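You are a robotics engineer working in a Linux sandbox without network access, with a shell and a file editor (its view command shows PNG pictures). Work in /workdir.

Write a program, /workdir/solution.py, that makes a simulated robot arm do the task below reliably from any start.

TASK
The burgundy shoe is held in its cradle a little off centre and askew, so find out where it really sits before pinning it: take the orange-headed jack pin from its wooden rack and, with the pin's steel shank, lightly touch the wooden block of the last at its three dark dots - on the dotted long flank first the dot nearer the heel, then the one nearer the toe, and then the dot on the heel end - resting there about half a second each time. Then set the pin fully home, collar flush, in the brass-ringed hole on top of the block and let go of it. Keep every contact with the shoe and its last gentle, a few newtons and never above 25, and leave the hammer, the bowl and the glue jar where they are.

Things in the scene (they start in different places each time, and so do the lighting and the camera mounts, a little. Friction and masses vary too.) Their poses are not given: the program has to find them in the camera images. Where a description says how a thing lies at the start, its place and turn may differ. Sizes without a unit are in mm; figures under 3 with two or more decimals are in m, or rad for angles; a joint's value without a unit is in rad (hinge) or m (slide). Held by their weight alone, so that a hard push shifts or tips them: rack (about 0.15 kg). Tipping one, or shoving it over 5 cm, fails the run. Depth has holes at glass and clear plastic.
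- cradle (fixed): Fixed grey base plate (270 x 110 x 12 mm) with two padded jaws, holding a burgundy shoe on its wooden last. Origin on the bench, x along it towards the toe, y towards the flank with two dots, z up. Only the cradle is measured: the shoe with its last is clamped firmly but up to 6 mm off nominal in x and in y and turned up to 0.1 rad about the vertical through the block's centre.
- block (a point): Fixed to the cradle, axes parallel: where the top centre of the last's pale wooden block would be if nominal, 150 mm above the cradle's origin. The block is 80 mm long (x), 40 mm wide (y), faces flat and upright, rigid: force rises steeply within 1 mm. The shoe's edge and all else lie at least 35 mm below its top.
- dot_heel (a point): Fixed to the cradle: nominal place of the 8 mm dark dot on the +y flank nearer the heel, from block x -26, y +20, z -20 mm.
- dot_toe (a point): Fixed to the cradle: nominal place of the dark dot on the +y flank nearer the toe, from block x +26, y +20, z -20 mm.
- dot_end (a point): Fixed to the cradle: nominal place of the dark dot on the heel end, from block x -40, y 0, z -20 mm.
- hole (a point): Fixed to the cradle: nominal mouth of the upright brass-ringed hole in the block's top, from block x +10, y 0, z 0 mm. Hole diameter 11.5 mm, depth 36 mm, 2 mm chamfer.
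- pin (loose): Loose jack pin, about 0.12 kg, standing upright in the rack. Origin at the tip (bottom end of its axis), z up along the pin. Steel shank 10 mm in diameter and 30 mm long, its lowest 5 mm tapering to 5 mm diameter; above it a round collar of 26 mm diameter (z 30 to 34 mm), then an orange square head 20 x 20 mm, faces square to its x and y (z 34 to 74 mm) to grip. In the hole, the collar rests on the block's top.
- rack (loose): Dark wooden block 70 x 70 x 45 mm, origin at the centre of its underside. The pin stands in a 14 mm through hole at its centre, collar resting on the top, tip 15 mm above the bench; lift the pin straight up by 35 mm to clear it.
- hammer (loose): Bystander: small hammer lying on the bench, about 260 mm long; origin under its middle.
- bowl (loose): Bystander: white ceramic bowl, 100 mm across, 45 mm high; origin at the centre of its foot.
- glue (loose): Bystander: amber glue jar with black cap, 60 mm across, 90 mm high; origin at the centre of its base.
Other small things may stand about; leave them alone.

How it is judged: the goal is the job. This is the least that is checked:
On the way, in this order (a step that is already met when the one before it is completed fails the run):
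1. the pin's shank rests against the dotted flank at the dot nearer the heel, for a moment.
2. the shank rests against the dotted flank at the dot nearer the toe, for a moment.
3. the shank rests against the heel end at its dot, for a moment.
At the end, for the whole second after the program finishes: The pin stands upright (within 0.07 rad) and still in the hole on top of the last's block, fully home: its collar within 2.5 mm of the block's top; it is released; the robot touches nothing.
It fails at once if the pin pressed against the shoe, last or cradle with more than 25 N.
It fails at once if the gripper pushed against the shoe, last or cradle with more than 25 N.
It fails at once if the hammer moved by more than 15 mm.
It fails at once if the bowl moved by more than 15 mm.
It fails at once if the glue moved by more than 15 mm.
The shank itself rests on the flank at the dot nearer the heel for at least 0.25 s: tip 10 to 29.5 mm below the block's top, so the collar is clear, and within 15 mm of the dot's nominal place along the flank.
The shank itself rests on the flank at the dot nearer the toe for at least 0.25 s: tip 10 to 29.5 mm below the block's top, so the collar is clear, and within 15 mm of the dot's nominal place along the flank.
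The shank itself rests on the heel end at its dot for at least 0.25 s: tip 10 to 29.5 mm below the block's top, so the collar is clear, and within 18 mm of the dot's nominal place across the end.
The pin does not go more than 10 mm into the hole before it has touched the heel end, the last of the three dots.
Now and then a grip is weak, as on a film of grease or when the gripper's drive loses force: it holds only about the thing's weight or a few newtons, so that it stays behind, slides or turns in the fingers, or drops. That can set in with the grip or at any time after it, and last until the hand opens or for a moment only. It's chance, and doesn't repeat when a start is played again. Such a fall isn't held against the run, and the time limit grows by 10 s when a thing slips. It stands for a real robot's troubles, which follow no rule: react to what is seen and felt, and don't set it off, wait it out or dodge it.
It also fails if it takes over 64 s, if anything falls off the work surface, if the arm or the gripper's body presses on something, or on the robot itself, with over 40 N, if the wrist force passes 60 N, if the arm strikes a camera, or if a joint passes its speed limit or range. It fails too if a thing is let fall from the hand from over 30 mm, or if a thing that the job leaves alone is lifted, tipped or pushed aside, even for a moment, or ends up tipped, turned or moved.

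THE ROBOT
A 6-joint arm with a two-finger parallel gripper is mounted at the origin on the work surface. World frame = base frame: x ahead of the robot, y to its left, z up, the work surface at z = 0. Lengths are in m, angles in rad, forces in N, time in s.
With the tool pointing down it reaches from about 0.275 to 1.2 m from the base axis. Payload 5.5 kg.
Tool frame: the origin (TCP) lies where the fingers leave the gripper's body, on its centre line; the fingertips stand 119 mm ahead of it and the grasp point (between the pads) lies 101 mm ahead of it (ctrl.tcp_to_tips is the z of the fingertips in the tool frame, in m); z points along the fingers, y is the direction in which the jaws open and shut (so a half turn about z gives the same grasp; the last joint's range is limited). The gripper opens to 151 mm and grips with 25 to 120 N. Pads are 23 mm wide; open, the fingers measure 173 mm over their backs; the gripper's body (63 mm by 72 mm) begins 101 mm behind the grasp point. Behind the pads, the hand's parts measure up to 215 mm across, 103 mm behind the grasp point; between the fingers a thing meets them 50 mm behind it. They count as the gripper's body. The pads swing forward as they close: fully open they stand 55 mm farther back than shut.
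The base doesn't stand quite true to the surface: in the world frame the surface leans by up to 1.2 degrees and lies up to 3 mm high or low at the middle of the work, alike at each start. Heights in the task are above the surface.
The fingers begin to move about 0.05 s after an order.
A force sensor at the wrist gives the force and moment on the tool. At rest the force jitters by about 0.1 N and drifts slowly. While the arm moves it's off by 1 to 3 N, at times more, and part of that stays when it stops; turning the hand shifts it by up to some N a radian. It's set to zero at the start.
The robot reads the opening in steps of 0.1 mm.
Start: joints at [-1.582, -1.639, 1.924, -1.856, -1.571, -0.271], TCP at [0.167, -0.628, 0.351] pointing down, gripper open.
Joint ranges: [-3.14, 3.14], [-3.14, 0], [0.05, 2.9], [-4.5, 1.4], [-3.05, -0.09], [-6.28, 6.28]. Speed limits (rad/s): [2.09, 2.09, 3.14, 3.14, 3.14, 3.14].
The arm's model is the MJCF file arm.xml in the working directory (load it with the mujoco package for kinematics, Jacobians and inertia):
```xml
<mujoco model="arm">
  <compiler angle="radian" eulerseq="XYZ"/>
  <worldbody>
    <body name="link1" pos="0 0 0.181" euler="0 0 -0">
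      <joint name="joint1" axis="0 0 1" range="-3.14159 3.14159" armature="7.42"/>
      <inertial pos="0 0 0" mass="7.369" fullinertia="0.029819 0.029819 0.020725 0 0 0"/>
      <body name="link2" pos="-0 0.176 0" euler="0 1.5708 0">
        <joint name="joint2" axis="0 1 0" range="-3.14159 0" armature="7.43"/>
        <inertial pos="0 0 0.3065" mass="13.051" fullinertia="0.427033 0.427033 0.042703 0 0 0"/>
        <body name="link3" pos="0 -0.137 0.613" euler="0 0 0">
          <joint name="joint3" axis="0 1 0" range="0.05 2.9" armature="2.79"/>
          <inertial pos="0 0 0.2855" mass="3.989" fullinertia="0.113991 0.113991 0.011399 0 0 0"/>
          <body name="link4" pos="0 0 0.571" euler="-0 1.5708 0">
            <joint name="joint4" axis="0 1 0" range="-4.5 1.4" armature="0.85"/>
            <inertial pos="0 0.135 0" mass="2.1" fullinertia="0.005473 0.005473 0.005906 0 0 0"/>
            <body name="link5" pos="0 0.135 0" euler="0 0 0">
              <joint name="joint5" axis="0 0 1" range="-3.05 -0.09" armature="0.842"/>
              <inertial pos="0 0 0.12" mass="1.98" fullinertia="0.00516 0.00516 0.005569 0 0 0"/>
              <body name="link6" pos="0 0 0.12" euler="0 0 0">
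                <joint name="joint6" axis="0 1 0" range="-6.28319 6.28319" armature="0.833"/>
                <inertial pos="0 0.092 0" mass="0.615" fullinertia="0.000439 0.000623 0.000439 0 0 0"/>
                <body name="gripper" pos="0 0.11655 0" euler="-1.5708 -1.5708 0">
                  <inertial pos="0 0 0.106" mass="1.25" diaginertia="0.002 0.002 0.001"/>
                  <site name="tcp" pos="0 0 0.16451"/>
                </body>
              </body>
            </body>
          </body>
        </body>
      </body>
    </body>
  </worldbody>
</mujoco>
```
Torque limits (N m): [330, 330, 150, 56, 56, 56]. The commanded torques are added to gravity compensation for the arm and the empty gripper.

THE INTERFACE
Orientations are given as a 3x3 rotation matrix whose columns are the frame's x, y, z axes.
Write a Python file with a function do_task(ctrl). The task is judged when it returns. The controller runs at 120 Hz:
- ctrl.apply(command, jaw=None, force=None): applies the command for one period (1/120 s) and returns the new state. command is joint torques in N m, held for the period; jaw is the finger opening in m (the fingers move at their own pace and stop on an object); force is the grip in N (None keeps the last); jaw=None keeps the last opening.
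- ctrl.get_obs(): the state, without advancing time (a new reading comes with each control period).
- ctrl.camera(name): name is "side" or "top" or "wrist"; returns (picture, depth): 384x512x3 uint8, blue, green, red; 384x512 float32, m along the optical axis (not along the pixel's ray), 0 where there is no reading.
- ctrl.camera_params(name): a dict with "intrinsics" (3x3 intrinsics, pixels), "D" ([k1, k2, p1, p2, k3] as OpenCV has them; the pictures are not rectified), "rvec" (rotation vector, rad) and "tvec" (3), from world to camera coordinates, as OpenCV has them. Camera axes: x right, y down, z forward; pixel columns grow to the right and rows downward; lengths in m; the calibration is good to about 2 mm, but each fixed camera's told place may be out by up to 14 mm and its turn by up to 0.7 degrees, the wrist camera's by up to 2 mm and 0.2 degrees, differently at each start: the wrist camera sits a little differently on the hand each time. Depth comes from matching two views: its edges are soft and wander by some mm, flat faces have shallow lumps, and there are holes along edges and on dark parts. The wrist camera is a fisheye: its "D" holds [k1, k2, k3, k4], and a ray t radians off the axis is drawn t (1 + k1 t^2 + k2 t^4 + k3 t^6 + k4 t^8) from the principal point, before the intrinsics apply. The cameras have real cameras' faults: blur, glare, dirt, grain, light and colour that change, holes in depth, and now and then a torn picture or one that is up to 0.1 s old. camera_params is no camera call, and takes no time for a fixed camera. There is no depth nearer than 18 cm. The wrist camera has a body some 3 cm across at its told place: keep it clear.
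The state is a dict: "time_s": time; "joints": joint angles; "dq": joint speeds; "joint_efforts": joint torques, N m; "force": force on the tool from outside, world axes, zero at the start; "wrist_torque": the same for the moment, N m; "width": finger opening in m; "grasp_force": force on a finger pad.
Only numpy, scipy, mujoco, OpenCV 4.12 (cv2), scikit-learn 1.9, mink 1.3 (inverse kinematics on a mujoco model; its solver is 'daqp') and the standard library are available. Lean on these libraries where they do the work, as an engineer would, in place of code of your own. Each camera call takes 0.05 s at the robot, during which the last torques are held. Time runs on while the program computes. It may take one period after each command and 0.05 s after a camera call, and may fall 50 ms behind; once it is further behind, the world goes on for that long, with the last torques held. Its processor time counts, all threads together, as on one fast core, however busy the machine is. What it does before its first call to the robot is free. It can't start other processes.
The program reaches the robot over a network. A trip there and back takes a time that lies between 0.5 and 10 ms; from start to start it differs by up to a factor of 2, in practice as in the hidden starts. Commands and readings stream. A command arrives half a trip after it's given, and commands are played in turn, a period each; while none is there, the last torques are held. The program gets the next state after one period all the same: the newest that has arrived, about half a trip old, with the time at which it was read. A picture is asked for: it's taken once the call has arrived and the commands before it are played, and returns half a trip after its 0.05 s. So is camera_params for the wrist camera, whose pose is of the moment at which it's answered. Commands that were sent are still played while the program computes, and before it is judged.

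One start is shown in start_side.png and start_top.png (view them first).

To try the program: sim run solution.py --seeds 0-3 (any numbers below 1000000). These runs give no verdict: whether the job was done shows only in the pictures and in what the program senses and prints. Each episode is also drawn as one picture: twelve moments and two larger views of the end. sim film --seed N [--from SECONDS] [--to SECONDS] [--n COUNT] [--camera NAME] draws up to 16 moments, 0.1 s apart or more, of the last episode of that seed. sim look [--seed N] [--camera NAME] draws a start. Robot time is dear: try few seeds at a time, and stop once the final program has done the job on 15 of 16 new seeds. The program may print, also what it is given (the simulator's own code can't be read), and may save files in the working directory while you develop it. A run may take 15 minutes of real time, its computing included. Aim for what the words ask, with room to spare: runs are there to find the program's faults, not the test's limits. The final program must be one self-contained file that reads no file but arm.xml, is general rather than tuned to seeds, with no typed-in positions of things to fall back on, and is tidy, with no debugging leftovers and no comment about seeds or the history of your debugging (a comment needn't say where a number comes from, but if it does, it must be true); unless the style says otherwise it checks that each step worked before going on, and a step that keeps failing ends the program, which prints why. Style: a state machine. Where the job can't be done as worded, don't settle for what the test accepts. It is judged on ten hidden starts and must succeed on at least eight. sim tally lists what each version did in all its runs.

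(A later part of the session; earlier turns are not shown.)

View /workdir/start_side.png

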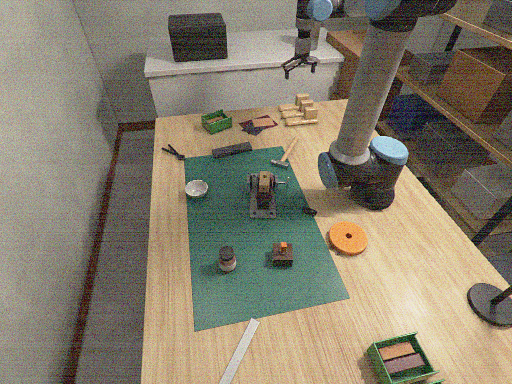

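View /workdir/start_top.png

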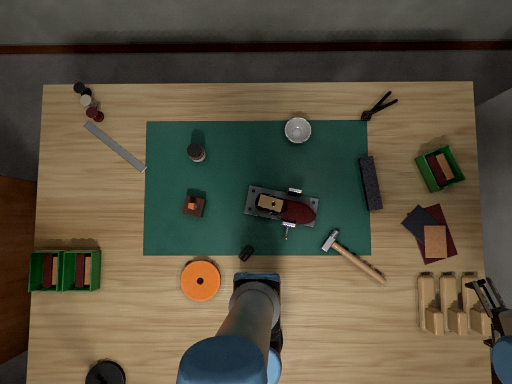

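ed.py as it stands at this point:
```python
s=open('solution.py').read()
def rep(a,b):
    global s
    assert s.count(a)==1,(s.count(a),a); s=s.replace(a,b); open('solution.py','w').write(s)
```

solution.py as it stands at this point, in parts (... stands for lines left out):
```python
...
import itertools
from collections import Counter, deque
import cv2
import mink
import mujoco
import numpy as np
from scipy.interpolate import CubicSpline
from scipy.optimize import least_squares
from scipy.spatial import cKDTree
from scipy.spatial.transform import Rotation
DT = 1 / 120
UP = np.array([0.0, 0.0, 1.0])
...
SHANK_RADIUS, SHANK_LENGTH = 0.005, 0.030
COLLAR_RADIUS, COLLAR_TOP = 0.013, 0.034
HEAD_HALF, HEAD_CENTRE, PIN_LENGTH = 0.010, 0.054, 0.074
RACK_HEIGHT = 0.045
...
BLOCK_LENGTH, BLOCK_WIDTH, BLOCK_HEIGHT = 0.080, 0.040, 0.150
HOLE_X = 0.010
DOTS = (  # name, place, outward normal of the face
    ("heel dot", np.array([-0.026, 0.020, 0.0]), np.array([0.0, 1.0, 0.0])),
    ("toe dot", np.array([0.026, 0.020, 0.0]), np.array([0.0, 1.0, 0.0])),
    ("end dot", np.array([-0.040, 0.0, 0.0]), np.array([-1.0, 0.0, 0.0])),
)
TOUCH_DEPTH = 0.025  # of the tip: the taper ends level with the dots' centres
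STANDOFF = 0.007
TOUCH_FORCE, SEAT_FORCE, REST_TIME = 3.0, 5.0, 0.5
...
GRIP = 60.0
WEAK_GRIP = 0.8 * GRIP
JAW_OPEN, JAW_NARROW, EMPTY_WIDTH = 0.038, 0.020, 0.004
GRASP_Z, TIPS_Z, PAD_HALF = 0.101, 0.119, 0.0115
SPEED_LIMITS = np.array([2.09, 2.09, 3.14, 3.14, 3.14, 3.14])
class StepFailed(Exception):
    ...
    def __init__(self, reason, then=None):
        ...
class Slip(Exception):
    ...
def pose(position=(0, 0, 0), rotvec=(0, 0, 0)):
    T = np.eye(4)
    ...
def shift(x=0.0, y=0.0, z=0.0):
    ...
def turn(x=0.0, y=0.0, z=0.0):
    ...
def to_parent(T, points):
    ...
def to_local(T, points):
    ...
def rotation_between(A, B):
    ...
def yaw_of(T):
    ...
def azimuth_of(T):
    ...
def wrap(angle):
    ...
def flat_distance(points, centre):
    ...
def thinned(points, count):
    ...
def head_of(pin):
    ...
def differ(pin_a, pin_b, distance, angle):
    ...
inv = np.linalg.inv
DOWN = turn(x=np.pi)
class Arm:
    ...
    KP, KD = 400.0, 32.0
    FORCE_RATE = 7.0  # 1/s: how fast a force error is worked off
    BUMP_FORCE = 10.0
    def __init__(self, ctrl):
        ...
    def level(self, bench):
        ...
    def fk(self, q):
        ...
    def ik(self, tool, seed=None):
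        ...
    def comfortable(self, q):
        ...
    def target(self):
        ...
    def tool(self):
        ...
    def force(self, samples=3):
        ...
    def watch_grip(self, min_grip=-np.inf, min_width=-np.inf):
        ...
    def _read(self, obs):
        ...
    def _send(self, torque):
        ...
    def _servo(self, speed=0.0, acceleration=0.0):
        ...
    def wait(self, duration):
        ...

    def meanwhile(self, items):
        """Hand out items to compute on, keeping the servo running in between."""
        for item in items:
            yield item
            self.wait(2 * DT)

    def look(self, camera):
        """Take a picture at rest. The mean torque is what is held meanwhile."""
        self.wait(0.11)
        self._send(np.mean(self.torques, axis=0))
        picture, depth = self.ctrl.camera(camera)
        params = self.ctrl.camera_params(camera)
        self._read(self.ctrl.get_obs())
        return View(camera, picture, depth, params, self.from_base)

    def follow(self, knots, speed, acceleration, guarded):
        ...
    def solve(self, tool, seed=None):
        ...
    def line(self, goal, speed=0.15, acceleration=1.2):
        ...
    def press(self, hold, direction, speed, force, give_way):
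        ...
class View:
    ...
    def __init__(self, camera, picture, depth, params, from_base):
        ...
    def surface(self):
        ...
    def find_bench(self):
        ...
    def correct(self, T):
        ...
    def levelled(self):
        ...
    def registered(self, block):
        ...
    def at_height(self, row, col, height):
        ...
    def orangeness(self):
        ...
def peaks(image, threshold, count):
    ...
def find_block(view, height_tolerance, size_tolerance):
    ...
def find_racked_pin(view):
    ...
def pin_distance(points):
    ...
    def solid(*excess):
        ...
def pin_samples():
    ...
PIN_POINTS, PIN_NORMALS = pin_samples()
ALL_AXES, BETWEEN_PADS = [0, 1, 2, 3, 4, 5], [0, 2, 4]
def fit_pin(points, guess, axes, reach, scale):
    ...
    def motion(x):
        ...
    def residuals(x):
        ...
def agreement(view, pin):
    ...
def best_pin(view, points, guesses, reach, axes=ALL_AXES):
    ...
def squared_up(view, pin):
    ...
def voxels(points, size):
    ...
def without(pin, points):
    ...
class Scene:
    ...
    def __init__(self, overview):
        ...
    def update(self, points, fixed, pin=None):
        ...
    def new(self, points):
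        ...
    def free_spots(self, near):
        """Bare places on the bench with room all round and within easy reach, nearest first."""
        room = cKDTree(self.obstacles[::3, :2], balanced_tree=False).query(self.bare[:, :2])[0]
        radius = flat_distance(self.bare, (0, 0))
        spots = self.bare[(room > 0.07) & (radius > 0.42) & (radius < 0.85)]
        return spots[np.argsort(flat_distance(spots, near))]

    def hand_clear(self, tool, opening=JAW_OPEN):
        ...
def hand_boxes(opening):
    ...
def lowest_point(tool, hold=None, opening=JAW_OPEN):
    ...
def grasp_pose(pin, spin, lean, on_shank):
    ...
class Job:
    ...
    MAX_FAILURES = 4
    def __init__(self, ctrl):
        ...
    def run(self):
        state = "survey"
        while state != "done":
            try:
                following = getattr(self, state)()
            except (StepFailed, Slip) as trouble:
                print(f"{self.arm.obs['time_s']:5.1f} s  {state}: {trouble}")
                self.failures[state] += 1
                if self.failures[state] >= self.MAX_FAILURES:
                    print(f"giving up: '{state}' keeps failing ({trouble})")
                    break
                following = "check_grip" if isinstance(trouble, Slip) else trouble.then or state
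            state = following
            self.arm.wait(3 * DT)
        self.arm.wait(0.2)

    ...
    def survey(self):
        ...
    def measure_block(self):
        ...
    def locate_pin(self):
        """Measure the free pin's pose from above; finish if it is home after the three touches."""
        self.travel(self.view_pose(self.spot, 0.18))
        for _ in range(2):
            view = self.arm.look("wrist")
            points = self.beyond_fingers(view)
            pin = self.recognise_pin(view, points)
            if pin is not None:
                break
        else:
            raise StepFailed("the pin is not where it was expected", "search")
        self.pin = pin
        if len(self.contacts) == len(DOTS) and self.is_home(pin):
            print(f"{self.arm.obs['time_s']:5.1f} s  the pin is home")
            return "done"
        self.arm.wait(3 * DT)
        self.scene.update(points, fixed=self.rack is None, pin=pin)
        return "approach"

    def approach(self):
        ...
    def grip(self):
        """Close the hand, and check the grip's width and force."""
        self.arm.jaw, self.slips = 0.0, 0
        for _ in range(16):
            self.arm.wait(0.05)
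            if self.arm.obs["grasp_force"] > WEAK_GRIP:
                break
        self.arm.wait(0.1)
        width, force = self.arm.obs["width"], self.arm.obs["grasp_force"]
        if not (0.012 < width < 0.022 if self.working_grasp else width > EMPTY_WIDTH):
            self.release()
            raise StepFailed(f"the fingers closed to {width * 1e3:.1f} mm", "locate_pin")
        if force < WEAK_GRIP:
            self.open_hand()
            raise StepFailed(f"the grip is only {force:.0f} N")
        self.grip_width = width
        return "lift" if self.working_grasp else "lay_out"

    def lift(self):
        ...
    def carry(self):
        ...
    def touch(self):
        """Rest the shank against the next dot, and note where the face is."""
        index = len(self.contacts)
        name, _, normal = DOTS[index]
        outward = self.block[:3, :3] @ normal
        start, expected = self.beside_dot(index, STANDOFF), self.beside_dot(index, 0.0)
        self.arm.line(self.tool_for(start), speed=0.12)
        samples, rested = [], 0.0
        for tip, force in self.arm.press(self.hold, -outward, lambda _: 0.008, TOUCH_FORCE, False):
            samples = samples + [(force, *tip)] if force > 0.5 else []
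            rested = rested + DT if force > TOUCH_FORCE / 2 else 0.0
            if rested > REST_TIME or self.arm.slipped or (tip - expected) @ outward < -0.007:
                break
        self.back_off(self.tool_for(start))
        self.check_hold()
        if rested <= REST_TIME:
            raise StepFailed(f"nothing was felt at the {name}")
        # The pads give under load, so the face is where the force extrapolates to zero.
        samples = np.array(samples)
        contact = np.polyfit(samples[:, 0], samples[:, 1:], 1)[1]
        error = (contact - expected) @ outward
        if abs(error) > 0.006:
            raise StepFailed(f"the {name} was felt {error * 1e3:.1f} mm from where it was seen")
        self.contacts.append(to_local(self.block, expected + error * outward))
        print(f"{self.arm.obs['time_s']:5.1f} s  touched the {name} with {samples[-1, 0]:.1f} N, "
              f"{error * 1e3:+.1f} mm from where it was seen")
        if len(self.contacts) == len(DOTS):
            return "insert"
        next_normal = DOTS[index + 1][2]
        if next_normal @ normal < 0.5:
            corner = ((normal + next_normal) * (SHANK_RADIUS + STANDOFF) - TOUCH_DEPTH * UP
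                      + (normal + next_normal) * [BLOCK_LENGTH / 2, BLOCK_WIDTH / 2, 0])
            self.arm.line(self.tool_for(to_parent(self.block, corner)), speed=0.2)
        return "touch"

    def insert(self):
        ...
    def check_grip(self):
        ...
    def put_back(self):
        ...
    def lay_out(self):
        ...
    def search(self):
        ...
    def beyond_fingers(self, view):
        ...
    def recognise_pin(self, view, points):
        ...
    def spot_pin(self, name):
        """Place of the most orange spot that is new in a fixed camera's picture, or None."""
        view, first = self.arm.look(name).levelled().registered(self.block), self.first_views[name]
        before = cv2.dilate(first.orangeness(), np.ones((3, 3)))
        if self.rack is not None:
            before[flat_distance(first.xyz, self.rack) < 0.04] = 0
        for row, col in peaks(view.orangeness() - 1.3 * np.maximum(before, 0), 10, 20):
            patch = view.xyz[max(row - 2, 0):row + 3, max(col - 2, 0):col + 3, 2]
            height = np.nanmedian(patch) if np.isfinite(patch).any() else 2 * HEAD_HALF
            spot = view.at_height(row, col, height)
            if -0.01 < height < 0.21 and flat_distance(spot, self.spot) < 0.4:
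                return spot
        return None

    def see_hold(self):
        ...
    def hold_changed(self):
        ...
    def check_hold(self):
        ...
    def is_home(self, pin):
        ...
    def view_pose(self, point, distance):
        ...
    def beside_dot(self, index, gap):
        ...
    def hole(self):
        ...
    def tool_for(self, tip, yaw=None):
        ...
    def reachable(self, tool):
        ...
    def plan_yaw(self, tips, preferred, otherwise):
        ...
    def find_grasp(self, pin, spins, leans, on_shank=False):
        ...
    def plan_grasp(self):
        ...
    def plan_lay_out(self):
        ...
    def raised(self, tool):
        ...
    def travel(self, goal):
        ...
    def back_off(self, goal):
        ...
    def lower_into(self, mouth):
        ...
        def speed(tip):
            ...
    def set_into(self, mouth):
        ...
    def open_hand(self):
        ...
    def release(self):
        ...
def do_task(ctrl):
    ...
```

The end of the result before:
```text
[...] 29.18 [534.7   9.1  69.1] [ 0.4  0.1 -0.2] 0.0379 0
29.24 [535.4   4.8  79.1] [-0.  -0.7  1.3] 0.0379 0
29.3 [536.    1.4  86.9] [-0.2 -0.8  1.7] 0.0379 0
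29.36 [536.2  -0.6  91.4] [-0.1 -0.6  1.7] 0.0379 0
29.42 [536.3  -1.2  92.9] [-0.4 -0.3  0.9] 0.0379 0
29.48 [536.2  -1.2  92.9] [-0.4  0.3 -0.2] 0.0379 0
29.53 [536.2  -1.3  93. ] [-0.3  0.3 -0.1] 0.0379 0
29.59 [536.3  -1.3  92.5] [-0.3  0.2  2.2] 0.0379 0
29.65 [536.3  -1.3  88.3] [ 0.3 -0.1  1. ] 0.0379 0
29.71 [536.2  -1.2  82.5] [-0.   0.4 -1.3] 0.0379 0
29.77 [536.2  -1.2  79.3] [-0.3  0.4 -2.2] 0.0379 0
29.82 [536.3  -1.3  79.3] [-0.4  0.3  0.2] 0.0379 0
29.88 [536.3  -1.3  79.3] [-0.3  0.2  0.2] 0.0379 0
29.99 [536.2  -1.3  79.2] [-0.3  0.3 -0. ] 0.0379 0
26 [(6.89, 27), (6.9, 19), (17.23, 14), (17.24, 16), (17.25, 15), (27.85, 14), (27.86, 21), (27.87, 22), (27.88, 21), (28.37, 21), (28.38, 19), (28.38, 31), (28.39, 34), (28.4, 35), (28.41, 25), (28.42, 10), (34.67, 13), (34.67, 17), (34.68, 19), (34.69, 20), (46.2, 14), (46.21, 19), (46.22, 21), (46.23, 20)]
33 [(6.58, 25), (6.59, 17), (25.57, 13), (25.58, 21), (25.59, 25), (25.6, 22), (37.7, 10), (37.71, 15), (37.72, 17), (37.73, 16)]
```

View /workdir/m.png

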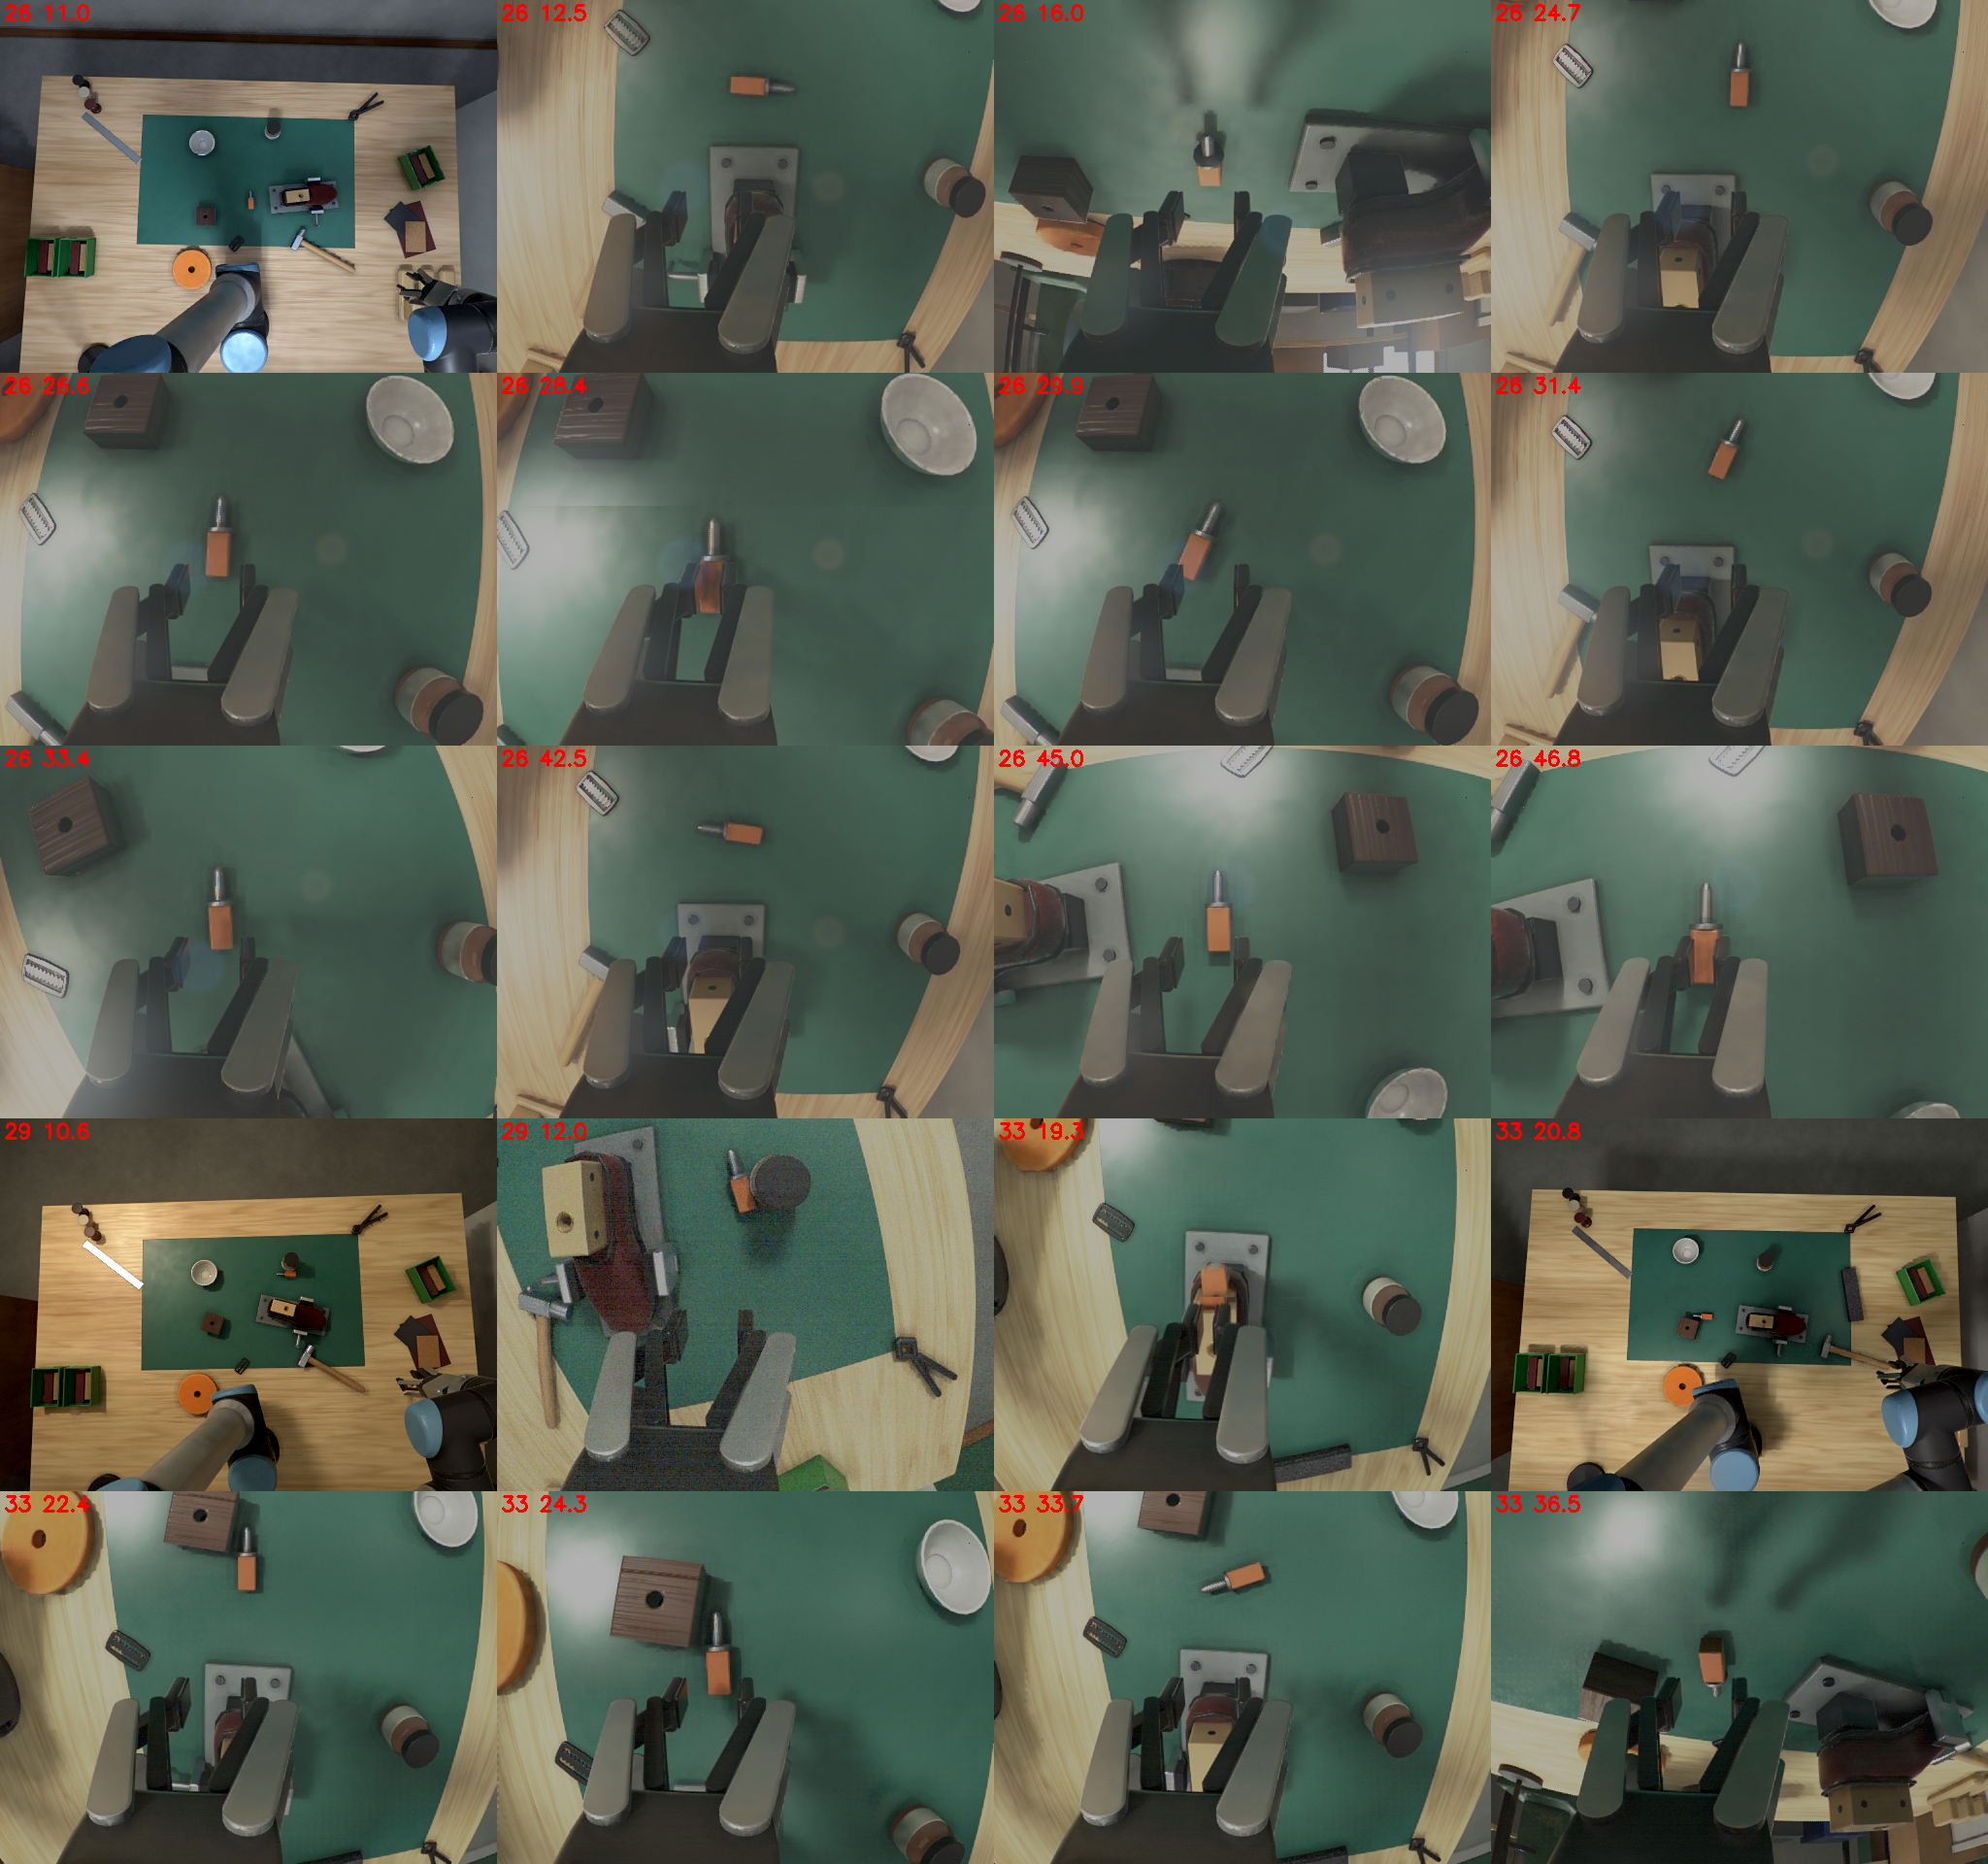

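```bash
cd /workdir; python - <<'E'
from ed import rep
rep('''        self.arm.jaw, self.slips = 0.0, 0
        for _ in range(16):
            self.arm.wait(0.05)
            if self.arm.obs["grasp_force"] > WEAK_GRIP:
                break
        self.arm.wait(0.1)
''','''        for jaw in np.arange(self.opening - 0.008, -0.01, -0.05 * DT):
            self.arm.jaw = max(jaw, 0.0)
            self.arm.wait(DT)
            if self.arm.obs["grasp_force"] > WEAK_GRIP:
                break
        self.arm.jaw, self.slips = 0.0, 0
        self.arm.wait(0.15)
''')
rep('"""Close the hand, and check','"""Close the hand slowly, and check')
rep('''        spots = self.bare[(room > 0.07) & (radius > 0.42) & (radius < 0.85)]
        return spots[np.argsort(flat_distance(spots, near))]''','''        order = np.argsort(flat_distance(self.bare, near) - 4 * np.minimum(room, 0.14))
        return self.bare[order[((room > 0.07) & (radius > 0.42) & (radius < 0.85))[order]]]''')
rep("within easy reach, nearest first.","within easy reach, best first.")
rep('''            if rested > REST_TIME or self.arm.slipped or (tip - expected) @ outward < -0.007:
''','''            felt = rested > REST_TIME and force > 0.8 * TOUCH_FORCE
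            if felt or self.arm.slipped or (tip - expected) @ outward < -0.007:
''')
rep("        if rested <= REST_TIME:","        if not felt:")
rep('''        """Take a picture at rest. The mean torque is what is held meanwhile."""
        self.wait(0.11)
        self._send(np.mean(self.torques, axis=0))
''','''        self.rest()
''')
rep('''    def look(self, camera):''','''    def rest(self):
        """Settle, and leave the mean torque on, which holds the arm while no commands come."""
        self.wait(0.11)
        self._send(np.mean(self.torques, axis=0))

    def look(self, camera):''')
rep("        self.arm.wait(0.2)\n","        self.arm.wait(0.1)\n        self.arm.rest()\n")
rep('''        else:
            raise StepFailed("the pin is not where it was expected", "search")
''','''        else:
            if self.rack is not None:
                raise StepFailed("the pin is not where it was expected", "search")
            self.spot = find_racked_pin(self.first_views["top" if self.failures["locate_pin"] % 2
                                                         else "side"])
            raise StepFailed("the pin is not where the fixed camera showed it")
''')
E
awk 'length>105{print FILENAME": "FNR": "length}' solution.py; sed -n '1,60p;640,1200p' solution.py
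```

```text
"""Probe the last's block at its three dots with the jack pin, then set the pin in its hole.

Poses are 4x4 matrices in the bench frame: the robot's base frame, levelled to the
work surface as the wrist camera sees it. Lengths are in m, forces in N, times in s.
"""
import itertools
from collections import Counter, deque

import cv2
import mink
import mujoco
import numpy as np
from scipy.interpolate import CubicSpline
from scipy.optimize import least_squares
from scipy.spatial import cKDTree
from scipy.spatial.transform import Rotation

DT = 1 / 120
UP = np.array([0.0, 0.0, 1.0])

# The pin, measured along its axis from the tip.
SHANK_RADIUS, SHANK_LENGTH = 0.005, 0.030
COLLAR_RADIUS, COLLAR_TOP = 0.013, 0.034
HEAD_HALF, HEAD_CENTRE, PIN_LENGTH = 0.010, 0.054, 0.074
RACK_HEIGHT = 0.045

# The block, in its own frame: origin at the top centre, x towards the toe.
BLOCK_LENGTH, BLOCK_WIDTH, BLOCK_HEIGHT = 0.080, 0.040, 0.150
HOLE_X = 0.010
DOTS = (  # name, place, outward normal of the face
    ("heel dot", np.array([-0.026, 0.020, 0.0]), np.array([0.0, 1.0, 0.0])),
    ("toe dot", np.array([0.026, 0.020, 0.0]), np.array([0.0, 1.0, 0.0])),
    ("end dot", np.array([-0.040, 0.0, 0.0]), np.array([-1.0, 0.0, 0.0])),
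)
TOUCH_DEPTH = 0.025  # of the tip: the taper ends level with the dots' centres
STANDOFF = 0.007
TOUCH_FORCE, SEAT_FORCE, REST_TIME = 3.0, 5.0, 0.5

# The hand, in the tool frame.
GRIP = 60.0
WEAK_GRIP = 0.8 * GRIP
JAW_OPEN, JAW_NARROW, EMPTY_WIDTH = 0.038, 0.020, 0.004
GRASP_Z, TIPS_Z, PAD_HALF = 0.101, 0.119, 0.0115
SPEED_LIMITS = np.array([2.09, 2.09, 3.14, 3.14, 3.14, 3.14])


class StepFailed(Exception):
    """A step did not work; `then` names the state to go on with (default: the same one)."""

    def __init__(self, reason, then=None):
        super().__init__(reason)
        self.then = then


class Slip(Exception):
    """The pin has moved in the fingers or left them, or the grip has gone weak."""


# ---------------------------------------------------------------- geometry


# ---------------------------------------------------------------- the task

class Job:
    """The state machine. Each state is a method that returns the name of the next one."""

    MAX_FAILURES = 4

    def __init__(self, ctrl):
        self.arm = Arm(ctrl)
        self.failures = Counter()
        self.ceiling = BLOCK_HEIGHT + 0.02  # the hand and the pin travel above this
        self.first_views = {}
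        self.scene = None
        self.block = None
        self.rack = None  # mouth of the rack's hole
        self.spot = None  # where to look for the pin's head
        self.floor = None  # what the pin stands in, as a height; None if it has fallen
        self.pin = None  # the pin's pose when last let go or seen free
        self.hold = None  # the pin's pose in the tool frame, while it is held
        self.working_grasp = True  # False for a grasp that only serves to move the pin
        self.opening = JAW_OPEN  # of the hand round the pin, before and after a grip
        self.grip_width = None  # reads less once the pads hold only the end of the head
        self.slips = 0  # since the hand last closed
        self.searches = 0
        self.pin_yaw = None  # how the held pin is turned while it works on the block
        self.contacts = []  # the pin's axis at each dot, in the block's frame

    def run(self):
        state = "survey"
        while state != "done":
            try:
                following = getattr(self, state)()
            except (StepFailed, Slip) as trouble:
                print(f"{self.arm.obs['time_s']:5.1f} s  {state}: {trouble}")
                self.failures[state] += 1
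                if self.failures[state] >= self.MAX_FAILURES:
                    print(f"giving up: '{state}' keeps failing ({trouble})")
                    break
                following = "check_grip" if isinstance(trouble, Slip) else trouble.then or state
            state = following
            self.arm.wait(3 * DT)
        self.arm.wait(0.1)
        self.arm.rest()

    # ---- states

    def survey(self):
        """Find the block and the pin roughly with a fixed camera."""
        self.first_views = {name: self.arm.look(name).levelled() for name in ("top", "side")}
        view = self.first_views["side" if self.failures["survey"] % 2 else "top"]
        self.block = find_block(view, 0.016, 0.025)
        self.spot, self.floor = find_racked_pin(view), RACK_HEIGHT
        return "measure_block"

    def measure_block(self):
        """Measure the bench's plane and the block's pose with the wrist camera."""
        self.travel(self.view_pose(self.block[:3, 3], 0.16 + 0.015 * self.failures["measure_block"]))
        views = [self.arm.look("wrist") for _ in range(2)]
        bench = views[0].find_bench()
        for view in views:
            view.correct(inv(bench))
        first, second = (find_block(view, 0.006, 0.007) for view in views)
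        if differ(first, second, 0.002, 1) or abs(wrap(yaw_of(first) - yaw_of(second))) > 0.04:
            raise StepFailed("two pictures of the block disagree")
        if abs(wrap(yaw_of(first) - yaw_of(self.block))) > 1:
            self.block = self.block @ turn(z=np.pi)
            raise StepFailed("the toe is at the other end")
        self.arm.level(bench)
        self.spot[:2] += first[:2, 3] - self.block[:2, 3]
        self.block = first
        for view in self.first_views.values():
            view.registered(self.block)
        self.scene = Scene(self.first_views["top"])
        self.scene.update(self.beyond_fingers(views[0]), fixed=True)
        return "locate_pin"

    def locate_pin(self):
        """Measure the free pin's pose from above; finish if it is home after the three touches."""
        self.travel(self.view_pose(self.spot, 0.18))
        for _ in range(2):
            view = self.arm.look("wrist")
            points = self.beyond_fingers(view)
            pin = self.recognise_pin(view, points)
            if pin is not None:
                break
        else:
            if self.rack is not None:
                raise StepFailed("the pin is not where it was expected", "search")
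            self.spot = find_racked_pin(self.first_views["top" if self.failures["locate_pin"] % 2
                                                         else "side"])
            raise StepFailed("the pin is not where the fixed camera showed it")
        self.pin = pin
        if len(self.contacts) == len(DOTS) and self.is_home(pin):
            print(f"{self.arm.obs['time_s']:5.1f} s  the pin is home")
            return "done"
        self.arm.wait(3 * DT)
        self.scene.update(points, fixed=self.rack is None, pin=pin)
        return "approach"

    def approach(self):
        """Bring the open hand in front of the pin, look again, and put the pads round its head."""
        hold, opening, self.working_grasp = self.plan_grasp()
        self.travel(self.pin @ inv(hold) @ shift(z=-0.06))
        view = self.arm.look("wrist")
        points = self.beyond_fingers(view)
        points = points[flat_distance(points, head_of(self.pin)) < 0.065]
        pin = squared_up(view, best_pin(view, points[points[:, 2] > (self.floor or 0.0) + 0.006],
                                         [self.pin], 0.007))
        if pin is None or differ(pin, self.pin, 0.008, 0.25):
            raise StepFailed("the pin looks different from close by", "locate_pin")
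        if self.floor == RACK_HEIGHT:
            self.rack = to_parent(pin, SHANK_LENGTH * UP)
        grasp = pin @ inv(hold)
        grasp[2, 3] += max(0.0, 0.001 - lowest_point(grasp, opening=opening))
        self.arm.jaw = self.opening = opening
        self.arm.line(grasp @ shift(z=-0.045))
        self.arm.line(grasp, speed=0.12)
        self.pin, self.hold = pin, inv(grasp) @ pin
        return "grip"

    def grip(self):
        """Close the hand slowly, and check the grip's width and force."""
        for jaw in np.arange(self.opening - 0.008, -0.01, -0.05 * DT):
            self.arm.jaw = max(jaw, 0.0)
            self.arm.wait(DT)
            if self.arm.obs["grasp_force"] > WEAK_GRIP:
                break
        self.arm.jaw, self.slips = 0.0, 0
        self.arm.wait(0.15)
        width, force = self.arm.obs["width"], self.arm.obs["grasp_force"]
        if not (0.012 < width < 0.022 if self.working_grasp else width > EMPTY_WIDTH):
            self.release()
            raise StepFailed(f"the fingers closed to {width * 1e3:.1f} mm", "locate_pin")
        if force < WEAK_GRIP:
            self.open_hand()
            raise StepFailed(f"the grip is only {force:.0f} N")
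        self.grip_width = width
        return "lift" if self.working_grasp else "lay_out"

    def lift(self):
        """Raise the pin a little, and check that it has come along."""
        start = self.arm.target
        self.arm.line(shift(z=0.014) @ start)
        hold, force = self.see_hold(), self.arm.obs["grasp_force"]
        if hold is None or differ(hold, self.hold, 0.006, 0.25) or force < WEAK_GRIP:
            for _, pressed in self.arm.press(self.hold, -UP, lambda _: 0.012, TOUCH_FORCE, False):
                if pressed > TOUCH_FORCE / 2 or self.arm.target[2, 3] < start[2, 3]:
                    break
            self.release()
            raise StepFailed(f"the pin did not come along firmly (grip {force:.0f} N)", "approach")
        self.hold = hold
        self.arm.watch_grip(min_grip=WEAK_GRIP)
        return "carry"

    def carry(self):
        """Take the pin, upright, to above its next place at the block."""
        places = [self.beside_dot(i, 0.0) for i in range(len(self.contacts), len(DOTS))]
        places.append(to_parent(self.block, np.array([HOLE_X, 0, -SHANK_LENGTH])))
        self.pin_yaw = self.plan_yaw(places, yaw_of(self.block) + np.pi, otherwise="lay_out")
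        if len(self.contacts) == len(DOTS):
            return "insert"
        start = self.beside_dot(len(self.contacts), STANDOFF)
        self.travel(self.tool_for([*start[:2], self.ceiling]))
        self.check_hold()
        return "touch"

    def touch(self):
        """Rest the shank against the next dot, and note where the face is."""
        index = len(self.contacts)
        name, _, normal = DOTS[index]
        outward = self.block[:3, :3] @ normal
        start, expected = self.beside_dot(index, STANDOFF), self.beside_dot(index, 0.0)
        self.arm.line(self.tool_for(start), speed=0.12)
        samples, rested = [], 0.0
        for tip, force in self.arm.press(self.hold, -outward, lambda _: 0.008, TOUCH_FORCE, False):
            samples = samples + [(force, *tip)] if force > 0.5 else []
            rested = rested + DT if force > TOUCH_FORCE / 2 else 0.0
            felt = rested > REST_TIME and force > 0.8 * TOUCH_FORCE
            if felt or self.arm.slipped or (tip - expected) @ outward < -0.007:
                break
        self.back_off(self.tool_for(start))
        self.check_hold()
        if not felt:
            raise StepFailed(f"nothing was felt at the {name}")
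        # The pads give under load, so the face is where the force extrapolates to zero.
        samples = np.array(samples)
        contact = np.polyfit(samples[:, 0], samples[:, 1:], 1)[1]
        error = (contact - expected) @ outward
        if abs(error) > 0.006:
            raise StepFailed(f"the {name} was felt {error * 1e3:.1f} mm from where it was seen")
        self.contacts.append(to_local(self.block, expected + error * outward))
        print(f"{self.arm.obs['time_s']:5.1f} s  touched the {name} with {samples[-1, 0]:.1f} N, "
              f"{error * 1e3:+.1f} mm from where it was seen")
        if len(self.contacts) == len(DOTS):
            return "insert"
        next_normal = DOTS[index + 1][2]
        if next_normal @ normal < 0.5:
            corner = ((normal + next_normal) * (SHANK_RADIUS + STANDOFF) - TOUCH_DEPTH * UP
                      + (normal + next_normal) * [BLOCK_LENGTH / 2, BLOCK_WIDTH / 2, 0])
            self.arm.line(self.tool_for(to_parent(self.block, corner)), speed=0.2)
        return "touch"

    def insert(self):
        """Set the pin in the hole that the three touches point to, and let go."""
        mouth = self.hole()
        self.set_into(mouth)
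        self.ceiling = mouth[2] + PIN_LENGTH - SHANK_LENGTH + 0.015
        self.floor = mouth[2]
        return "locate_pin"

    def check_grip(self):
        """After a slip, see whether the pin is still held and choose how to go on."""
        self.arm.watch_grip()
        self.slips += 1
        hold = self.see_hold()
        if self.arm.obs["width"] < EMPTY_WIDTH:
            self.hold, self.spot = None, to_parent(self.arm.tool, GRASP_Z * UP)
            self.arm.jaw = JAW_OPEN
            return "search"
        if hold is None:
            self.arm.wait(0.3)
            raise StepFailed("something is in the fingers, but the pin cannot be made out")
        self.hold = hold
        if (self.slips == 1 and self.arm.obs["grasp_force"] > WEAK_GRIP
                and self.arm.obs["width"] > self.grip_width - 0.001):
            self.arm.watch_grip(min_grip=WEAK_GRIP)
            return "carry"
        self.arm.watch_grip(min_width=EMPTY_WIDTH)
        return "carry" if len(self.contacts) == len(DOTS) else "put_back"

    def put_back(self):
        """Stand the pin in its rack again, to take a fresh grip."""
        self.pin_yaw = self.plan_yaw([self.rack - SHANK_LENGTH * UP],
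                                     yaw_of(self.arm.target @ self.hold), otherwise="lay_out")
        self.set_into(self.rack)
        self.floor = RACK_HEIGHT
        return "approach"

    def lay_out(self):
        """Lay the pin on a free part of the bench, turned so that it can be grasped for the work."""
        goal = self.plan_lay_out()
        self.arm.watch_grip(min_width=EMPTY_WIDTH)
        self.travel(shift(z=0.02) @ goal)
        self.arm.watch_grip()
        for _, force in self.arm.press(self.hold, -UP, lambda _: 0.015, TOUCH_FORCE, False):
            if force > TOUCH_FORCE / 2 or self.arm.target[2, 3] < goal[2, 3]:
                break
        self.pin, self.floor = self.arm.tool @ self.hold, None
        self.release()
        return "locate_pin"

    def search(self):
        """Swing the arm out of the way and look for an orange spot that was not there at first."""
        azimuth = azimuth_of(self.block)
        self.travel(turn(z=azimuth - 0.8) @ shift(x=0.55, z=0.36)
                    @ turn(z=yaw_of(self.block) + np.pi - azimuth) @ DOWN)
        self.searches += 1
        for name in ("top", "side") if self.searches % 2 else ("side", "top"):
            spot = self.spot_pin(name)
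            if spot is not None:
                self.spot, self.floor = spot, None
                return "locate_pin"
        raise StepFailed("the pin is not to be seen")

    # ---- seeing

    def beyond_fingers(self, view):
        points = view.surface()
        return points[to_local(self.arm.tool, points)[:, 2] > TIPS_Z + 0.005]

    def recognise_pin(self, view, points):
        """Fit the pin near `spot`: upright if it stands in a hole, any way round if it fell."""
        points = points[(flat_distance(points, self.spot) < 0.075)
                        & (points[:, 2] > (self.floor or 0.009) + 0.006)]
        if self.floor is None:
            points = self.scene.new(points)
        centre = self.spot
        for radius in (0.035, 0.02):
            near = points[flat_distance(points, centre) < radius]
            if len(near) < 30:
                return None
            centre = np.array([*np.median(near[:, :2], axis=0), np.percentile(near[:, 2], 75)])
        guesses = [pose(centre, yaw * UP) @ shift(z=-PIN_LENGTH) for yaw in (0, 0.5, 1.0)]
        if self.floor is None:
            guesses += [pose(centre - HEAD_HALF * UP, yaw * UP) @ turn(y=pitch) @ shift(z=-HEAD_CENTRE)
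                        for yaw in np.arange(8) * np.pi / 4 for pitch in (np.pi / 2, np.pi / 3)]
        points = points[flat_distance(points, centre) < 0.065]
        return squared_up(view, best_pin(view, points, self.arm.meanwhile(guesses), 0.015))

    def spot_pin(self, name):
        """Place of the most orange spot that is new in a fixed camera's picture, or None."""
        view, first = self.arm.look(name).levelled().registered(self.block), self.first_views[name]
        before = cv2.dilate(first.orangeness(), np.ones((3, 3)))
        if self.rack is not None:
            before[flat_distance(first.xyz, self.rack) < 0.04] = 0
        for row, col in peaks(view.orangeness() - 1.3 * np.maximum(before, 0), 10, 20):
            patch = view.xyz[max(row - 2, 0):row + 3, max(col - 2, 0):col + 3, 2]
            height = np.nanmedian(patch) if np.isfinite(patch).any() else 2 * HEAD_HALF
            spot = view.at_height(row, col, height)
            if -0.01 < height < 0.21 and flat_distance(spot, self.spot) < 0.4:
                return spot
        return None

    def see_hold(self):
        """The pin's pose in the tool frame as the wrist camera sees it, or None."""
        # The pads centre the head and square it up; it can only slide and turn between them.
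        axis, head = self.hold[:3, 2], head_of(self.hold)
        last = pose((head[0], 0, head[2]), (0, np.arctan2(-axis[0], -axis[2]), 0)) @ DOWN
        stages = [([0], [0], 0.004), ([0], [-0.01, 0, 0.01, 0.02, 0.03], 0.007),
                  ([0, -0.35, 0.35, -0.7, 0.7, -1.1, 1.1], [0, 0.012, 0.024], 0.008)]
        for _ in range(2):
            view = self.arm.look("wrist")
            view.correct(inv(self.arm.tool))
            points = view.surface()
            points = points[(np.abs(points[:, 1]) < 0.006)
                            & (np.linalg.norm(points - GRASP_Z * UP, axis=1) < 0.08)]
            for angles, slides, reach in stages:
                if self.arm.obs["width"] < EMPTY_WIDTH:
                    return None
                guesses = [last @ turn(y=angle) @ shift(z=-HEAD_CENTRE - slide)
                           for angle in angles for slide in slides]
                hold = best_pin(view, points, self.arm.meanwhile(guesses), reach, BETWEEN_PADS)
                if hold is not None and agreement(view, hold) > 0.8:
                    break
            if hold is not None:
                return hold
        return None

    def hold_changed(self):
        """Look at the held pin; if it has moved in the fingers, adopt its new pose and say so."""
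        for _ in range(2):
            hold = self.see_hold()
            if hold is None:
                raise Slip("the pin is not seen in the fingers")
            if not differ(hold, self.hold, 0.0015, 0.05):
                return False
            if differ(hold, self.hold, 0.004, 0.12):
                break
        self.hold = hold
        return True

    def check_hold(self):
        if self.hold_changed() or self.arm.slipped:
            raise Slip("the pin has slipped in the fingers")

    def is_home(self, pin):
        collar = to_parent(pin, SHANK_LENGTH * UP)
        return (flat_distance(collar, self.hole()) < 0.008 and pin[2, 2] > np.cos(0.1)
                and collar[2] - self.block[2, 3] < 0.002)

    # ---- planning

    def view_pose(self, point, distance):
        """A tool pose with the wrist camera about over `point`, on the heel's side of the hand."""
        height = max(point[2] + distance, self.ceiling + TIPS_Z + 0.002)
        return (pose((*point[:2], height), (yaw_of(self.block) + np.pi) * UP)
                @ DOWN @ shift(-0.075, -0.025))

    def beside_dot(self, index, gap):
        """Where the pin's tip is when the shank stands `gap` off a dot."""
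        _, place, normal = DOTS[index]
        return to_parent(self.block, place + normal * (SHANK_RADIUS + gap) - TOUCH_DEPTH * UP)

    def hole(self):
        """The hole's mouth, from the flank's line and the end face as they were felt."""
        heel, toe, end = (contact * [1, 1, 0] for contact in self.contacts)
        along = (toe - heel) / np.linalg.norm(toe - heel)
        across = np.cross(UP, along)
        return to_parent(self.block, along * (end @ along + SHANK_RADIUS + BLOCK_LENGTH / 2 + HOLE_X)
                         + across * (heel @ across - SHANK_RADIUS - BLOCK_WIDTH / 2))

    def tool_for(self, tip, yaw=None):
        """The tool pose that has the held pin upright with its tip at `tip`."""
        return pose(tip, (self.pin_yaw if yaw is None else yaw) * UP) @ inv(self.hold)

    def reachable(self, tool):
        q = self.arm.ik(tool)
        return q is not None and self.arm.comfortable(q)

    def plan_yaw(self, tips, preferred, otherwise):
        """A turn of the upright pin at which the hand has room at all these places."""
        for offset in self.arm.meanwhile(np.radians([0, 180, 90, -90, 45, -45, 135, -135])):
            tools = [self.tool_for(tip, preferred + offset) for tip in tips]
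            if all(self.scene.hand_clear(tool) and self.reachable(tool) for tool in tools):
                return preferred + offset
        raise StepFailed("there is no room for the hand with the pin upright", otherwise)

    def find_grasp(self, pin, spins, leans, on_shank=False):
        """The clear grasp with the least lean and tilt, as the pin's pose in the tool frame."""
        options = []
        for spin, lean in itertools.product(spins, np.radians(leans)):
            tool = grasp_pose(pin, spin, lean, on_shank)
            tilt = np.arccos(np.clip(-tool[2, 2], -1, 1))
            twist = abs(wrap(yaw_of(tool) - yaw_of(self.block) - np.pi))
            if tilt < np.radians(55):
                options.append((lean ** 2 + 1.5 * tilt ** 2 + 0.02 * twist, tool))
        opening = JAW_NARROW if on_shank else JAW_OPEN
        for _, tool in self.arm.meanwhile(sorted(options, key=lambda option: option[0])):
            upward = (UP - tool[2, 1] * tool[:3, 1]) / (1 - tool[2, 1] ** 2)  # keeps the pin centred
            least = max(0.0, 0.0011 - lowest_point(tool, opening=opening))
            for rise in np.arange(least, 0.0145, 0.003):
                grasp = shift(*(rise * upward)) @ tool
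                if self.scene.hand_clear(grasp, opening):
                    if self.scene.hand_clear(grasp @ shift(z=-0.05), opening) and self.reachable(grasp):
                        return inv(grasp) @ pin
                    break
        return None

    def plan_grasp(self):
        """A grasp on the head that suits the work; failing that, any grasp to move the pin with.

        Returns the pin's pose in the tool frame, the opening, and whether it suits the work.
        """
        faces = np.arange(4) * np.pi / 2
        hold = self.find_grasp(self.pin, faces, np.arange(-70, 71, 10))
        if hold is not None:
            return hold, JAW_OPEN, True
        hold = self.find_grasp(self.pin, faces, np.outer([1, -1], [80, 90, 105, 120, 135]).ravel())
        if hold is not None:
            return hold, JAW_OPEN, False
        level = np.arctan2(self.pin[2, 1], self.pin[2, 0])  # the spin with the jaws horizontal
        for side in (1, -1):
            spins = level + (side < 0) * np.pi + np.radians([0, -10, 10, -20, 20])
            hold = self.find_grasp(self.pin, spins, side * np.array([75, 90, 105, 120]), on_shank=True)
            if hold is not None:
                return hold, JAW_NARROW, False
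        raise StepFailed("there is no room to grasp the pin", "locate_pin")

    def plan_lay_out(self):
        """A tool pose that has the held pin lying flat just above a free spot."""
        axis, head = self.hold[:3, 2], head_of(self.hold)
        pitch = np.clip(np.arctan(axis[2] / (axis[0] or 1e-9)), -0.9, 0.9)
        flat = DOWN @ turn(y=pitch) @ shift(*-head)
        flat = shift(z=0.002 - lowest_point(flat, self.hold)) @ flat
        pointing = flat[:3, :3] @ axis
        for spot in self.scene.free_spots(self.arm.target[:3, 3])[:12]:
            for heading in self.arm.meanwhile([0, np.pi / 2, -np.pi / 2]):
                yaw = np.arctan2(spot[1], spot[0]) + heading - np.arctan2(pointing[1], pointing[0])
                tool = pose(spot, yaw * UP) @ flat
                later = tool @ self.hold
                level = np.arctan2(later[2, 1], later[2, 0])
                if (self.scene.hand_clear(tool) and self.reachable(tool)
                        and self.find_grasp(later, [level, level + np.pi], [-55, 55]) is not None):
                    return tool
        raise StepFailed("there is no free place to lay the pin")

    # ---- moving

    def raised(self, tool):
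        """The tool pose, lifted as far as needed for hand and pin to clear the ceiling."""
        return shift(z=max(0.0, self.ceiling - lowest_point(tool, self.hold))) @ tool

    def travel(self, goal):
        """Go up, across above everything on the bench, and down to `goal`."""
        arm, start = self.arm, self.arm.target
        if (flat_distance(goal[:3, 3], start[:3, 3]) > 0.01
                or np.linalg.norm(rotation_between(start, goal)) > 0.2):
            arm.line(self.raised(start), speed=0.35)
            knots = np.linspace(arm.q_ref, arm.solve(self.raised(goal)), 5)
            for knot in knots[1:-1]:
                knot[:] = arm.solve(self.raised(arm.fk(knot)), knot)
            arm.follow(knots, 0.8, 1.5, guarded=False)
        arm.line(goal, speed=0.3)

    def back_off(self, goal):
        """Leave a contact, even if the grip has just given way."""
        slipped, limits = self.arm.slipped, (self.arm.min_grip, self.arm.min_width)
        self.arm.watch_grip()
        self.arm.line(goal)
        self.arm.watch_grip(*limits)
        if slipped:
            raise Slip("the grip gave way")

    def lower_into(self, mouth):
        """Lower the pin until it rests on something, and return the tip's depth below the mouth."""
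        def speed(tip):
            return np.interp(mouth[2] - tip[2], [0.005, 0.008, 0.024, 0.028],
                             [0.008, 0.03, 0.03, 0.004])

        depths = deque(maxlen=round(0.3 / DT))
        for tip, force in itertools.islice(
                self.arm.press(self.hold, -UP, speed, SEAT_FORCE, True), round(6 / DT)):
            depths.append(mouth[2] - tip[2])
            stalled = len(depths) == depths.maxlen and np.ptp(depths) < 0.0002
            if (stalled and force > 0.7 * SEAT_FORCE) or depths[-1] > SHANK_LENGTH + 0.003:
                break
        return depths[-1]

    def set_into(self, mouth):
        """Put the pin into an upright hole until its collar rests, and let go."""
        tip = (self.arm.target @ self.hold)[:3, 3]
        if flat_distance(tip, mouth) > 0.004 or tip[2] > mouth[2] + 0.002:
            self.travel(self.tool_for(mouth + 0.015 * UP))
            self.hold_changed()
            self.arm.line(self.tool_for(mouth + 0.0025 * UP), speed=0.06)
        self.arm.watch_grip()
        depth = self.lower_into(mouth)
        for aside in (shift(y=0.004), shift(y=-0.004), shift(x=0.004), shift(x=-0.004)):
            if depth > SHANK_LENGTH / 2:
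                break
            self.arm.line(shift(z=max(depth, 0.0) + 0.0025) @ self.arm.target)
            place = pose(mouth + (0.0025 - min(depth, 0.0)) * UP, self.pin_yaw * UP) @ aside
            self.arm.line(self.tool_for(place[:3, 3]))
            depth = self.lower_into(mouth)
        hold = self.see_hold()
        self.hold = self.hold if hold is None else hold
        pin = self.arm.tool @ self.hold
        if mouth[2] - pin[2, 3] < SHANK_LENGTH / 2:
            self.arm.line(shift(z=mouth[2] + 0.015 - pin[2, 3]) @ self.arm.target)
            self.arm.watch_grip(min_width=EMPTY_WIDTH)
            raise StepFailed("the pin did not go into the hole")
        self.pin = pose(mouth - SHANK_LENGTH * UP, yaw_of(pin) * UP)
        self.release()

    def open_hand(self):
        self.arm.watch_grip()
        self.arm.jaw = self.opening
        for _ in range(20):
            self.arm.wait(0.05)
            if self.arm.obs["width"] > self.opening - 0.002:
                return
        raise StepFailed("the hand does not open")

    def release(self):
        """Let go of the pin and draw the hand back from it."""
        self.open_hand()
        self.hold, self.spot = None, head_of(self.pin)
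        self.arm.line(self.arm.target @ shift(z=-0.06), speed=0.2)
        self.arm.jaw = JAW_OPEN


def do_task(ctrl):
    Job(ctrl).run()
```

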